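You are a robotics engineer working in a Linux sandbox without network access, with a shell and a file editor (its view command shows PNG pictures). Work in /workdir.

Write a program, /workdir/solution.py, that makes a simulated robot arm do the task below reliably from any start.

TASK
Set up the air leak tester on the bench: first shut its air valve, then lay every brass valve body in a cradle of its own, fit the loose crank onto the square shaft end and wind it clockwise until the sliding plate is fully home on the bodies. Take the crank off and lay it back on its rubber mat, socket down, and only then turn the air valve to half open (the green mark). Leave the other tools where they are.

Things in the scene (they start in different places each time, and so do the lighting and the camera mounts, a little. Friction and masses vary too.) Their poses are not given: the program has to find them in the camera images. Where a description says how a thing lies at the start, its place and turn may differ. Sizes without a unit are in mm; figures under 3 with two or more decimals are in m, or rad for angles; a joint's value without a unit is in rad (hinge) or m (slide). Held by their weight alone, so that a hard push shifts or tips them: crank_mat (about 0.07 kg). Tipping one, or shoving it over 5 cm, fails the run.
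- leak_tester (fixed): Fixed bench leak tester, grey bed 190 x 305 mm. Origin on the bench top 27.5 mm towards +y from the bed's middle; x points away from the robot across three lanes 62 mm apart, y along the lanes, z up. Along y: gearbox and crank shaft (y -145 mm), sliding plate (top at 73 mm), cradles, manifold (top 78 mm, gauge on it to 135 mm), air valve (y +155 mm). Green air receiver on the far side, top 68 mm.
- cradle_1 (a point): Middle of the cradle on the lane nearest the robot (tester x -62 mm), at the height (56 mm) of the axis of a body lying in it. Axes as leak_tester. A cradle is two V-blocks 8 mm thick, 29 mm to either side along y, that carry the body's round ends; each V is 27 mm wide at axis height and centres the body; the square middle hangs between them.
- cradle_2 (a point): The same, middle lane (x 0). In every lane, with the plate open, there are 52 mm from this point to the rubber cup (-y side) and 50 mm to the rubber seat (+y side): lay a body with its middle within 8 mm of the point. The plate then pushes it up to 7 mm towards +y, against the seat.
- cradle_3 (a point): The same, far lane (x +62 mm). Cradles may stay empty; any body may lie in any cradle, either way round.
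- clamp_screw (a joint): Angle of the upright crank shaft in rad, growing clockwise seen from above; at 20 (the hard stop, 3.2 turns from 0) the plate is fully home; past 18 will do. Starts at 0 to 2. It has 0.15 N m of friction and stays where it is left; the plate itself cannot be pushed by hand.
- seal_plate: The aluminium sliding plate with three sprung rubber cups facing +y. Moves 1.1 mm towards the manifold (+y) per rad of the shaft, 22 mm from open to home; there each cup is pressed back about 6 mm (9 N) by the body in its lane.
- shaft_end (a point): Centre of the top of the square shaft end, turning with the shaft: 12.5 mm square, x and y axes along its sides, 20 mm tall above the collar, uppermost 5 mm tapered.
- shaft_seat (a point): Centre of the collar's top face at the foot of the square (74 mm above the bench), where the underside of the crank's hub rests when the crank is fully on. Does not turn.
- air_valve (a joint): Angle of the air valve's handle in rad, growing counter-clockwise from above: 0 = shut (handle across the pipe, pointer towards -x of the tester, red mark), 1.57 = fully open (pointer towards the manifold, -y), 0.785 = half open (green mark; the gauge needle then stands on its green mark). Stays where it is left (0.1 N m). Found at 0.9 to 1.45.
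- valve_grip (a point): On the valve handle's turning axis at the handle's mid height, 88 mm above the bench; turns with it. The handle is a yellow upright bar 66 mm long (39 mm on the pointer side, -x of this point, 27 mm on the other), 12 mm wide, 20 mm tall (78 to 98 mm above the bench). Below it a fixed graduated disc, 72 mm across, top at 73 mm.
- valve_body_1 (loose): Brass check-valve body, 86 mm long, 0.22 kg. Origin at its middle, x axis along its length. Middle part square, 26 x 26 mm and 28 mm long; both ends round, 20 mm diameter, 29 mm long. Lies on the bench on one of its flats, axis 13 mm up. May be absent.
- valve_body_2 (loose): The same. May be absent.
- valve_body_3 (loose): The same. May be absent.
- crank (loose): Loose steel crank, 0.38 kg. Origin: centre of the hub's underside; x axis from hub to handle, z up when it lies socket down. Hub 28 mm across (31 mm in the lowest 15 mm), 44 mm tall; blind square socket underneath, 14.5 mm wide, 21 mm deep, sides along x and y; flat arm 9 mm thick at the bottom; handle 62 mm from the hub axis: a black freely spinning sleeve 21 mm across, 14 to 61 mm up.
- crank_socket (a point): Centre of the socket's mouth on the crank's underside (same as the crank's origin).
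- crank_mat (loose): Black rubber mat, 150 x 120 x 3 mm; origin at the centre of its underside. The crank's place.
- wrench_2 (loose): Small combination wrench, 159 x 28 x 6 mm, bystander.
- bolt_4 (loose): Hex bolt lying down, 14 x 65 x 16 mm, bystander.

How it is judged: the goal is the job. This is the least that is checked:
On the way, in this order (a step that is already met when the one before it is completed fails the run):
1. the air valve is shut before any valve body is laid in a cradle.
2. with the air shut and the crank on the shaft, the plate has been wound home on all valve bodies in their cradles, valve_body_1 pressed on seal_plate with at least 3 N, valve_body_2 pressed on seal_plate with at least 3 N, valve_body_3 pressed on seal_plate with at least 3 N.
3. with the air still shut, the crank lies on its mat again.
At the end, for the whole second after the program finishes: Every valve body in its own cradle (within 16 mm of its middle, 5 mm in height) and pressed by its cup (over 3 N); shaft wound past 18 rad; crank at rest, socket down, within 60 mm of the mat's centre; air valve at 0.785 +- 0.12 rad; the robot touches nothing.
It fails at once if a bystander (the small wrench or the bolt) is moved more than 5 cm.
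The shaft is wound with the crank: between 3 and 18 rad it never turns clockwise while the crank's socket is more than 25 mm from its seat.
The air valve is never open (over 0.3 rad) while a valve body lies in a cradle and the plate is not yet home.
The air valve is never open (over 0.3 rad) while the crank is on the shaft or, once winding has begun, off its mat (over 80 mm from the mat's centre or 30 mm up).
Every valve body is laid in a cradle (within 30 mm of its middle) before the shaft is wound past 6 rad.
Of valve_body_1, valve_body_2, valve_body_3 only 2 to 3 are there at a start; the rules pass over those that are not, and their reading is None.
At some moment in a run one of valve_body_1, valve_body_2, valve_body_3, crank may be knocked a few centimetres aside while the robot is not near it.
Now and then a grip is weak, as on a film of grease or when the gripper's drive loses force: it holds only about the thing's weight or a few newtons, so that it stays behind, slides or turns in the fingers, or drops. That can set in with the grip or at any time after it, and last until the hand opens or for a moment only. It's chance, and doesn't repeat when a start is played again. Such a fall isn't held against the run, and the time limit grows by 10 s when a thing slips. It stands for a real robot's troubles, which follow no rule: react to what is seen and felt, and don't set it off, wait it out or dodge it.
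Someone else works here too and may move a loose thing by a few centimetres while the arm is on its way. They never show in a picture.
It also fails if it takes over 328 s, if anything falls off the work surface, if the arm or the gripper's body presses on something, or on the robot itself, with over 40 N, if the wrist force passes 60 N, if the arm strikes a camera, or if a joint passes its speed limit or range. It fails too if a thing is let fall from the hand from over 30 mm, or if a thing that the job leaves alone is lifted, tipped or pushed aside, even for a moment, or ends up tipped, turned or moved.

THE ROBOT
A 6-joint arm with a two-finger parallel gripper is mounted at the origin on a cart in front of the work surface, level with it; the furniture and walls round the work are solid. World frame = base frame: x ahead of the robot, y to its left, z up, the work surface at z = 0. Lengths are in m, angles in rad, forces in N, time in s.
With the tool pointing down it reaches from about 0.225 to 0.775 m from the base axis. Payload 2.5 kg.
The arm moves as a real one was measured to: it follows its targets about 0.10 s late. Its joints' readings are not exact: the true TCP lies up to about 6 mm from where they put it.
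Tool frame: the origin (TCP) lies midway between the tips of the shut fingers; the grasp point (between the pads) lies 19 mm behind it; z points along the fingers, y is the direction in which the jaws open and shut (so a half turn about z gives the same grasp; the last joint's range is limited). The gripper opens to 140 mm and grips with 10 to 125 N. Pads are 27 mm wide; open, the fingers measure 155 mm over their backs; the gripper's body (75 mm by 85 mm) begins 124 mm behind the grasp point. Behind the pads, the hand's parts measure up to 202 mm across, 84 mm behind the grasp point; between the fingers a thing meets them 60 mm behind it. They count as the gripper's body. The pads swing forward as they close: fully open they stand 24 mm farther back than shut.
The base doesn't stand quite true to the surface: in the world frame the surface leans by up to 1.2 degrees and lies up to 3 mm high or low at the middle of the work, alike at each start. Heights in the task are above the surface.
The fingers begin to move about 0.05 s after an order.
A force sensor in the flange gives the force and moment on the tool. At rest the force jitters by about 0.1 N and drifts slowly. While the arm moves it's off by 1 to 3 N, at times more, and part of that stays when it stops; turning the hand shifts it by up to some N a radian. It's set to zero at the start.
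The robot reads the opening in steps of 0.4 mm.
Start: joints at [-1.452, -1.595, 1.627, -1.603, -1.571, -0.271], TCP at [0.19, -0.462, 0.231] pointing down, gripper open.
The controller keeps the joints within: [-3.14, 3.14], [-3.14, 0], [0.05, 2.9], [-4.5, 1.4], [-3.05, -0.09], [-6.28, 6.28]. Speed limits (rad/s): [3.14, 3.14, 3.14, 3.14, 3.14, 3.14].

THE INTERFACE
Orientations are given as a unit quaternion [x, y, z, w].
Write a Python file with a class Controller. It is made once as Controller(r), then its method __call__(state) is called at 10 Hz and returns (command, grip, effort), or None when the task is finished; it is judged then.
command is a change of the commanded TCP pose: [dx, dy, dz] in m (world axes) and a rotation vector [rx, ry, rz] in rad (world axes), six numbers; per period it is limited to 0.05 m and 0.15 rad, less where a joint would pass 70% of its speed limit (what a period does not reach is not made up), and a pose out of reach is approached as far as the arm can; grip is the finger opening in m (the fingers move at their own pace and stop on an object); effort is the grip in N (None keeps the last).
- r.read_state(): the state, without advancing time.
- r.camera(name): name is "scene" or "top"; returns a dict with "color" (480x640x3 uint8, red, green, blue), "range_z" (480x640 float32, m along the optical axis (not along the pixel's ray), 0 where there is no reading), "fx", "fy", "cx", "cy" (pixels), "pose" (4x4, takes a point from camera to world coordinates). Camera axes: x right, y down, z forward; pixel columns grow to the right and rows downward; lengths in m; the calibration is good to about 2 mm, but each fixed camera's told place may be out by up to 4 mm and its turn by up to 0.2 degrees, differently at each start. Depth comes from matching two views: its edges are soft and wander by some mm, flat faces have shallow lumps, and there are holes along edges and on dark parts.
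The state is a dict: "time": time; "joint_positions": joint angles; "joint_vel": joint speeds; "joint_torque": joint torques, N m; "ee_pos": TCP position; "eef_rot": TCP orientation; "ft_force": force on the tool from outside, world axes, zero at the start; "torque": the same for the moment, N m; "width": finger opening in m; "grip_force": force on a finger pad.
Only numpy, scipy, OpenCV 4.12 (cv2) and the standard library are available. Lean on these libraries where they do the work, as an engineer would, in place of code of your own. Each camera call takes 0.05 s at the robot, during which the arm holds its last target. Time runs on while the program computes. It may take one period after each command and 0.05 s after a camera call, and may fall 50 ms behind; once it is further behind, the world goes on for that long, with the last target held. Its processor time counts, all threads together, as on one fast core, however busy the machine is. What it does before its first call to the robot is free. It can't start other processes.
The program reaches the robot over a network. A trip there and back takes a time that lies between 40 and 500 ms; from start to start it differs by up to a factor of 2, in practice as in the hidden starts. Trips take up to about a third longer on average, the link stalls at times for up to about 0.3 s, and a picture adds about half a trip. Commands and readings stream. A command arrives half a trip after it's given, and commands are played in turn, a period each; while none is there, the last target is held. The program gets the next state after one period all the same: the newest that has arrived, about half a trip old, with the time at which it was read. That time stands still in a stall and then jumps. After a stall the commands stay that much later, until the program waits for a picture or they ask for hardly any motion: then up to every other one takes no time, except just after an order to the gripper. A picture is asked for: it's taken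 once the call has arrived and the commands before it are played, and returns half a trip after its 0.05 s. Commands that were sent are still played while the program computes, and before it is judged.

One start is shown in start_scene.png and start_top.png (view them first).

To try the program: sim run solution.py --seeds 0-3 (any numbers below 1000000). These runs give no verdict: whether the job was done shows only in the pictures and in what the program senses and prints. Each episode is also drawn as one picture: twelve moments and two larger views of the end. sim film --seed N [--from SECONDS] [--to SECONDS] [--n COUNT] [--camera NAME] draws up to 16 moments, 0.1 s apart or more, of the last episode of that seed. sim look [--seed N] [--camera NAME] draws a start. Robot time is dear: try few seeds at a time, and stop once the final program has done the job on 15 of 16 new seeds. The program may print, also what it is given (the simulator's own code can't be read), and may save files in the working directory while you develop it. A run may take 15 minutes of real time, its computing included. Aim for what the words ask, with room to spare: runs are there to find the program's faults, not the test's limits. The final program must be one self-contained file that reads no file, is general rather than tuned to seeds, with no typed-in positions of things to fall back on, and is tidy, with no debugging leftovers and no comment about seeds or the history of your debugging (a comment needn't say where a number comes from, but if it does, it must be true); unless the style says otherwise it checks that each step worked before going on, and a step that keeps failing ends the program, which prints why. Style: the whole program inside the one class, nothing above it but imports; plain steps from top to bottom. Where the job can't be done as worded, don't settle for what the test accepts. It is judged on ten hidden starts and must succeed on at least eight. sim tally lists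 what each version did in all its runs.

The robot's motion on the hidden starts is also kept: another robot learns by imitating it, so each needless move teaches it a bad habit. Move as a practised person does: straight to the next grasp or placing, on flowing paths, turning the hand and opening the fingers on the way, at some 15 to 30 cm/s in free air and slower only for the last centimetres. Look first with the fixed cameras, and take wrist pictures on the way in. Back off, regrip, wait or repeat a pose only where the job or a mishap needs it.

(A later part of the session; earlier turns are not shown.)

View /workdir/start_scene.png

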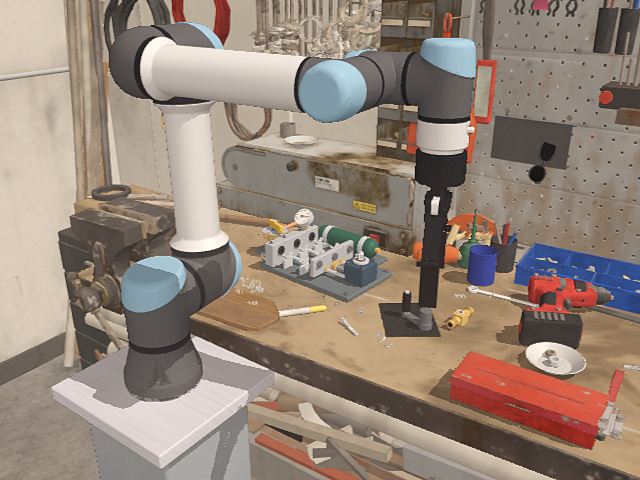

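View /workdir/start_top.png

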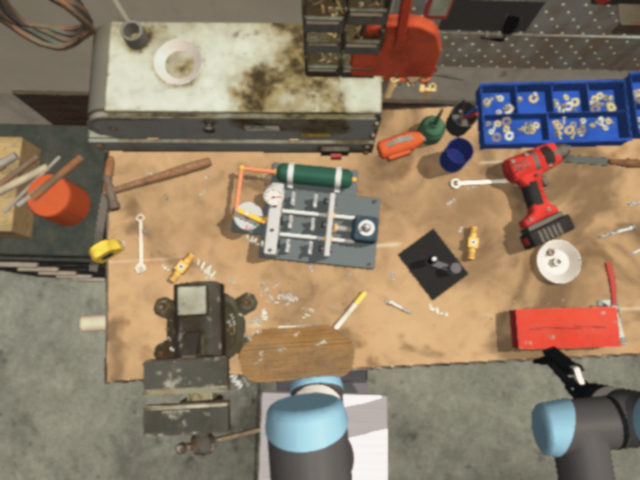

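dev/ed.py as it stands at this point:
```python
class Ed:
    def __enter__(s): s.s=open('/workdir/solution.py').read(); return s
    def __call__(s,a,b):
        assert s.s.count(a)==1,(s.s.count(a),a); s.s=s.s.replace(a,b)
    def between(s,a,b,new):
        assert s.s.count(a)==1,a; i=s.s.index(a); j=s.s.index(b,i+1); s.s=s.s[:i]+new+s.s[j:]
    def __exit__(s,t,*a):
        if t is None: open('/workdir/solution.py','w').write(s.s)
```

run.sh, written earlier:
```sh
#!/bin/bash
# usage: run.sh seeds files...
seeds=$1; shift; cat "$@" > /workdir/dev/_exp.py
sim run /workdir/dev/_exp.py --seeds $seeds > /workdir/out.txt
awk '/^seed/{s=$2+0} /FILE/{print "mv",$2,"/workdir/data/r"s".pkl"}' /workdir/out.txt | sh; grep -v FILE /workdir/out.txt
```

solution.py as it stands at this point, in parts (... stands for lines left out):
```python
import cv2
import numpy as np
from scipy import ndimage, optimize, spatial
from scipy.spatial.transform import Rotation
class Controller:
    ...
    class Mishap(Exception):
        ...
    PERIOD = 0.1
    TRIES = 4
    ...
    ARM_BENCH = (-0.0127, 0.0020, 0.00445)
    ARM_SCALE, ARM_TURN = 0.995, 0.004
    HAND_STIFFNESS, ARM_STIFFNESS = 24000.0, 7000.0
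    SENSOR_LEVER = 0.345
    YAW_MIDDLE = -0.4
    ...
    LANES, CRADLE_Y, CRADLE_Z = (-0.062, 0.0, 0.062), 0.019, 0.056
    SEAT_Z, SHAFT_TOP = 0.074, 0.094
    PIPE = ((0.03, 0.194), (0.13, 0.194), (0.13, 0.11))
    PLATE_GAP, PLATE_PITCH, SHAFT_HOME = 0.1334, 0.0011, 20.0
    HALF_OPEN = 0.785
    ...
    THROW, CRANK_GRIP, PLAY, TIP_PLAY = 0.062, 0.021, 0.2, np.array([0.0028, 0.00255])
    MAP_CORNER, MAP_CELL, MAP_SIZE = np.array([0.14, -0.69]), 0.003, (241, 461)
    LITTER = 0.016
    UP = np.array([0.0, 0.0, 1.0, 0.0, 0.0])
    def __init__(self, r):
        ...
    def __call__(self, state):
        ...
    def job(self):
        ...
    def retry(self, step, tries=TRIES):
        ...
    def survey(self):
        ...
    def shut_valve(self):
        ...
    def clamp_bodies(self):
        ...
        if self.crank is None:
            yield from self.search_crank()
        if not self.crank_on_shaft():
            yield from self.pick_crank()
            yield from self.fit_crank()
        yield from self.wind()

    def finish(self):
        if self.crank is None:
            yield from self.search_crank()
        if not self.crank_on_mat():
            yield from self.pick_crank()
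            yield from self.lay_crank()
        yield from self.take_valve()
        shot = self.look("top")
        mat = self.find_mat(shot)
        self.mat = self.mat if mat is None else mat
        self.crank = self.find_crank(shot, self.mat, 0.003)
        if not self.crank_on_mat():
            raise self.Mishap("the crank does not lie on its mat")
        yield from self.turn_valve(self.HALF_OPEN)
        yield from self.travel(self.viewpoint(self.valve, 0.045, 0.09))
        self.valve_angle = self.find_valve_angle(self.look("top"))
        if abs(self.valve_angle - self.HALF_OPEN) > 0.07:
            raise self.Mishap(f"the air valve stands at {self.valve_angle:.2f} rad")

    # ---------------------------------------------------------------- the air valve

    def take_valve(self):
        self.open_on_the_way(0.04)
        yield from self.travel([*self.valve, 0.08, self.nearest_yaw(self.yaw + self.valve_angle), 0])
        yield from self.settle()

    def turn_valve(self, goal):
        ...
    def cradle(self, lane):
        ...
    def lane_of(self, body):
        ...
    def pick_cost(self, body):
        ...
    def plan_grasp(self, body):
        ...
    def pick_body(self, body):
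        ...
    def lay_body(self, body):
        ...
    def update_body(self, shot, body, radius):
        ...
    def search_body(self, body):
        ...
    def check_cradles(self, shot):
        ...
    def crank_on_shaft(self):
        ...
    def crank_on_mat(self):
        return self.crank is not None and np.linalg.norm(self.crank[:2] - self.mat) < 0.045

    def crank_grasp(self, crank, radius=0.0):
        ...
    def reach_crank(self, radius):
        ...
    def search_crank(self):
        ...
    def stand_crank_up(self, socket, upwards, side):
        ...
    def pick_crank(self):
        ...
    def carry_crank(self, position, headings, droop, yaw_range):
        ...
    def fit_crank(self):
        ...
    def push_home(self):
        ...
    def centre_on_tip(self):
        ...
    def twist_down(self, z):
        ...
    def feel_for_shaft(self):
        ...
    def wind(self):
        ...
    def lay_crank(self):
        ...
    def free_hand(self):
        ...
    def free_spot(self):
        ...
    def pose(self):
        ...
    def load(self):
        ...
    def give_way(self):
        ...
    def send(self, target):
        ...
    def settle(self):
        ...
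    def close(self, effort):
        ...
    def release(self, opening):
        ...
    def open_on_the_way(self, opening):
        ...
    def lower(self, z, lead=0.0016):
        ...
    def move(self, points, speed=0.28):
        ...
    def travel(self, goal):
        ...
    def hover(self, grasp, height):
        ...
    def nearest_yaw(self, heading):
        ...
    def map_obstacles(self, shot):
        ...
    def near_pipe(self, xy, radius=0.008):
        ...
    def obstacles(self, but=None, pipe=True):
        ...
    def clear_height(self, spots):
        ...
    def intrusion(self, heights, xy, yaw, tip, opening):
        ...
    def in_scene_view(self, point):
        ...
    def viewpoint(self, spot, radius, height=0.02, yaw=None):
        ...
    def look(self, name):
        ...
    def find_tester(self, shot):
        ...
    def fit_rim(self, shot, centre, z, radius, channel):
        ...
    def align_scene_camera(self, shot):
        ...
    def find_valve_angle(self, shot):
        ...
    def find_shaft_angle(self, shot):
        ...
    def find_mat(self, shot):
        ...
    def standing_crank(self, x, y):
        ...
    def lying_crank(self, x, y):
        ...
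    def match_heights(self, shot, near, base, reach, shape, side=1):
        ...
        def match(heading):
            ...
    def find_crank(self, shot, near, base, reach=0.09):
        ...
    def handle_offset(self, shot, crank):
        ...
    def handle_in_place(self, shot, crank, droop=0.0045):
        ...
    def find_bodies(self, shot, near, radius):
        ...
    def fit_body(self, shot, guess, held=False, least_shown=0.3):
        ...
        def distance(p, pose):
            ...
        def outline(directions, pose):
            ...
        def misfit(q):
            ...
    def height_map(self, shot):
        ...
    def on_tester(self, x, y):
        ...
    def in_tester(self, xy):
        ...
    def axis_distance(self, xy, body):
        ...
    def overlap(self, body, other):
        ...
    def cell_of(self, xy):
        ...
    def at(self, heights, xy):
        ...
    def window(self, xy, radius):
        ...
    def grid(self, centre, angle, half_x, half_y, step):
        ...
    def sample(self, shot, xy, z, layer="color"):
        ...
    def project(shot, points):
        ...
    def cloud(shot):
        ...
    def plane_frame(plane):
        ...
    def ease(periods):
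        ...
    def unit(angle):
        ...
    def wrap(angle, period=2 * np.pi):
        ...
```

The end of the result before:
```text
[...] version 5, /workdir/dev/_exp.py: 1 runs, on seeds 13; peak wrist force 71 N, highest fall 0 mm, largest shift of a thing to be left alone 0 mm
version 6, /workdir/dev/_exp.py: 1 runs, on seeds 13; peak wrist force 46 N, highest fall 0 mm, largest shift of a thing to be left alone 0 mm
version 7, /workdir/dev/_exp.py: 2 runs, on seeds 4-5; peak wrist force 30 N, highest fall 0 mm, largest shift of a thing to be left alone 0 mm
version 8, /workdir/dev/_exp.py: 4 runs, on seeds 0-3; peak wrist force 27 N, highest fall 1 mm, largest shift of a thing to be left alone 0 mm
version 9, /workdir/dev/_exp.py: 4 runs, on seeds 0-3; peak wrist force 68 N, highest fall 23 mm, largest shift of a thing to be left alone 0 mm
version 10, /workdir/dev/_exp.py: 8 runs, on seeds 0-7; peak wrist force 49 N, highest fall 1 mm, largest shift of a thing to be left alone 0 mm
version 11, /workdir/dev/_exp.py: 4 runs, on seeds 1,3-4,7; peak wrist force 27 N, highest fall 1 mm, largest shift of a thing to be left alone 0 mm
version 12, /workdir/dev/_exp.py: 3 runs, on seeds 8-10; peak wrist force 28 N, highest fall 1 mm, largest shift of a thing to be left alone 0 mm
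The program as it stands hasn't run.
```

```bash
cd /workdir/dev && cat > x1.py <<'EOF'
from ed import Ed
with Ed() as e:
    e.between("    def finish(self):","    # ---------------------------------------------------------------- the air valve",'''    def finish(self):
        if self.crank is None:
            yield from self.search_crank()
        if not self.crank_on_mat():
            if self.valve_angle > 0.15:
                yield from self.shut_valve()
            yield from self.pick_crank()
            yield from self.lay_crank()
        if abs(self.valve_angle - self.HALF_OPEN) > 0.07:
            yield from self.take_valve()
            self.check_mat(self.look("top"))
            yield from self.turn_valve(self.HALF_OPEN)
        yield from self.travel(self.viewpoint(self.valve, 0.045, 0.09))
        shot = self.look("top")
        self.valve_angle = self.find_valve_angle(shot)
        if abs(self.valve_angle - self.HALF_OPEN) > 0.07:
            raise self.Mishap(f"the air valve stands at {self.valve_angle:.2f} rad")
        self.check_mat(shot)

''')
    e('''np.linalg.norm(self.crank[:2] - self.mat) < 0.045
''','''np.linalg.norm(self.crank[:2] - self.mat) < 0.05

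    def check_mat(self, shot):
        mat = self.find_mat(shot)
        self.mat = self.mat if mat is None else mat
        self.crank = self.find_crank(shot, self.mat, 0.003)
        if not self.crank_on_mat():
            raise self.Mishap("the crank does not lie on its mat")
''')
EOF
python3 x1.py; cd ..; awk 'length>130{print FILENAME":"FNR": "length}' solution.py; dev/run.sh 20-23 solution.py dev/log.py
```

```text
solution.py:561: 131
solution.py:577: 138
solution.py:669: 142
solution.py:728: 131
solution.py:740: 131
solution.py:901: 140
solution.py:957: 136
solution.py:995: 143
solution.py:1021: 139
seed 20: ran (67.94 s, 0.42 s of it while the program computed)
  peaks (forces smoothed over 0.04 s; joint_speed as a share of its limit): {'wrist_N': 28.58, 'joint_speed': 0.36}; upsets: ['valve_body_1 was moved 26 mm at 3.8 s']
  printed:
      valve 0.94
      9.2 top sees True [0.514 0.409 0.013] [-21.  15.   0.]
      13.6 held [  0.  -2.   0.   0. -16.] 0.97
      17.3 scene sees True [ 0.588 -0.406  0.013] [0. 0. 0.]
      21.8 held [ 0. -3.  1.  0. -8.] 0.99
      25.0 cradle [  7.   8.  -4. -29. -23.] 0.95
      25.0 cradle [  6.   6.  -3. -56. -25.] 0.8
      25.0 handle [1, 1, 936]
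      28.8 handle [1, -1, 774]
      insert 10.2s [-2.0e-01  1.2e+00 -4.3e+01  7.8e+02  0.0e+00] est 1.71
      38.9 handle [0, 1, 881]
      39.4 cradle [  6.   7.  -3. -26.  -9.] 0.96
      39.4 cradle [  6.   6.  -3. -47. -28.] 0.79
      wound from 1.71 to 21.89 [-1.2 -1.2]
      58.2 handle [1, -3, 704]
      valve 0.77
    Done: bodies clamped, crank on its mat, air half open.
seed 21: stopped at 249.86 s: the force at the wrist passed 60 N (249.86 s, 0.92 s of it while the program computed)
  peaks (forces smoothed over 0.04 s; joint_speed as a share of its limit): {'wrist_N': 60.64, 'joint_speed': 0.37}; upsets: ['valve_body_2 knocked at 45.5 s']
  printed:
      valve 1.41
      10.1 top sees True [0.566 0.441 0.013] [-1. -1.  0.]
      15.1 held [-0. -2. -0.  0.  7.] 0.97
      18.6 top sees False [0.444 0.432 0.013] [0. 0. 0.]
      20.1 top sees True [0.444 0.432 0.013] [-0.  0.  0.]
      25.9 held [ -0.  -1.  -1.   0. -28.] 0.99
      29.0 handle [1, -1, 990]
      32.7 handle [1, -2, 1094]
      insert 11.8s [ 1.3e+00 -2.0e-01 -4.3e+01  7.8e+02  0.0e+00] est 0.67
      44.5 handle [0, -4, -135]
    44.5 s: the crank has not gone down on the shaft
      49.8 handle [19, -24, -16]
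      52.7 handle [1, 0, 989]
      56.4 handle [0, -2, 1025]
      insert 10.9s [-4.0e-01 -2.0e-01 -4.3e+01  7.8e+02  0.0e+00] est 0.67
      67.3 handle [-26, -18, -178]
    67.3 s: the crank has not gone down on the shaft
      72.7 handle [18, -24, 25]
      75.6 handle [1, -1, 1029]
      79.3 handle [1, -1, 1048]
      insert 11.2s [ 4.0e-01 -2.0e-01 -4.3e+01  7.8e+02  0.0e+00] est 0.67
      90.5 handle [-26, -19, -174]
    90.5 s: the crank has not gone down on the shaft
      96.0 handle [18, -24, 10]
      98.9 handle [1, -1, 1052]
      102.6 handle [1, -2, 1017]
      insert 14.6s [ 3.90e+00  1.10e+00 -4.30e+01  1.13e+03  0.00e+00] est 0.67
      117.2 handle [-18, 26, 196]
    117.2 s: the crank has not gone down on the shaft
      122.0 handle [0, 19, -168]
      124.8 handle [1, -1, 1048]
      128.7 handle [1, -2, 1020]
      insert 11.1s [ 3.0e-01  1.0e-01 -4.3e+01  7.8e+02  0.0e+00] est 0.67
      139.8 handle [30, 4, 56]
    139.8 s: the crank has not gone down on the shaft
      145.2 handle [18, -24, 7]
      148.1 handle [0, -1, 1066]
      151.8 handle [1, -2, 1023]
      insert 11.4s [ 7.0e-01  2.0e-01 -4.3e+01  7.8e+02  0.0e+00] est 0.67
      163.2 handle [30, 4, -3]
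    163.2 s: the crank has not gone down on the shaft
      168.6 handle [18, -24, 0]
      171.5 handle [1, -1, 1057]
      175.3 handle [1, -1, 1010]
      insert 11.4s [ 0.0e+00  2.0e-01 -4.3e+01  7.8e+02  0.0e+00] est 0.67
      186.7 handle [-1, -3, -72]
    186.7 s: the crank has not gone down on the shaft
      192.4 handle [18, -24, 11]
      195.4 handle [1, -1, 1038]
      199.2 handle [1, -1, 1021]
      insert 11.5s [ 7.0e-01  1.0e-01 -4.3e+01  7.8e+02  0.0e+00] est 0.67
      210.7 handle [30, 4, 6]
    210.7 s: the crank has not gone down on the shaft
      216.6 handle [18, -24, -2]
      219.5 handle [1, -1, 1065]
      223.3 handle [1, -1, 1038]
      insert 11.0s [ 4.0e-01  1.0e-01 -4.3e+01  7.8e+02  0.0e+00] est 0.67
      234.3 handle [0, -4, -58]
    234.3 s: the crank has not gone down on the shaft
      239.7 handle [18, -24, 6]
      242.5 handle [1, -1, 1059]
      246.2 handle [1, -15, 1068]
    246.2 s: the crank has slipped in the fingers
seed 22: ran (63.38 s, 0.42 s of it while the program computed)
  peaks (forces smoothed over 0.04 s; joint_speed as a share of its limit): {'wrist_N': 14.47, 'joint_speed': 0.31}
  printed:
      valve 1.45
      10.2 top sees True [0.496 0.428 0.013] [0. 0. 0.]
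      16.9 held [ 0. -0.  1.  0.  5.] 0.99
      19.9 scene sees True [ 0.64  -0.219  0.013] [0. 0. 0.]
      23.9 held [ 0. -0.  1.  0. 24.] 0.99
      27.5 handle [0, 0, 339]
      31.4 handle [-1, -2, 393]
      insert 4.9s [ -0.1   0.7 -43.    0.    0. ] est 0.84
      36.3 handle [-1, 0, 384]
      wound from 0.84 to 20.33 [0.4 0.2]
      53.1 handle [-2, -2, 468]
      valve 0.77
    Done: bodies clamped, crank on its mat, air half open.
seed 23: ran (72.29 s, 0.68 s of it while the program computed)
  peaks (forces smoothed over 0.04 s; joint_speed as a share of its limit): {'wrist_N': 15.34, 'joint_speed': 0.35}; upsets: ['valve_body_1 was moved 27 mm at 4.1 s', 'crank knocked at 32.9 s']
  printed:
      valve 1.36
      10.0 top sees True [0.546 0.481 0.013] [21. 17.  0.]
      14.9 held [-0. -2.  1.  0. 13.] 0.99
      18.3 top sees True [0.429 0.479 0.013] [0. 0. 0.]
      23.0 held [-0.  1. -0.  0. 11.] 0.96
      26.7 scene sees True [ 0.509 -0.408  0.013] [0. 0. 0.]
      31.4 held [ 0.  0. -1.  0. 25.] 1.0
      35.1 handle [-22, -24, -361]
      41.2 handle [1, -4, 599]
      insert 5.0s [ -0.2   0.4 -43.  -50.    0. ] est 1.47
      46.3 handle [1, -2, 562]
      wound from 1.47 to 20.32 [-0.3 -0.2]
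      62.3 handle [1, -3, 618]
      valve 0.77
    Done: bodies clamped, crank on its mat, air half open.
seed 20 drawn, picture: /workdir/pics/film_58_20.png
seed 21 drawn, picture: /workdir/pics/film_58_21.png
seed 22 drawn, picture: /workdir/pics/film_58_22.png
seed 23 drawn, picture: /workdir/pics/film_58_23.png
4 run
20 valve_body_1 3.8 [0.51 0.16 0.13] [([0.53, 0.39], 0.26), ([0.59, -0.41], 0.587), ([0.37, -0.29], 0.493)]
23 valve_body_1 4.1 [0.55 0.22 0.13] [([0.51, -0.41], 0.639), ([0.52, 0.46], 0.275), ([0.43, 0.48], 0.311), ([0.48, -0.31], 0.55)]
```

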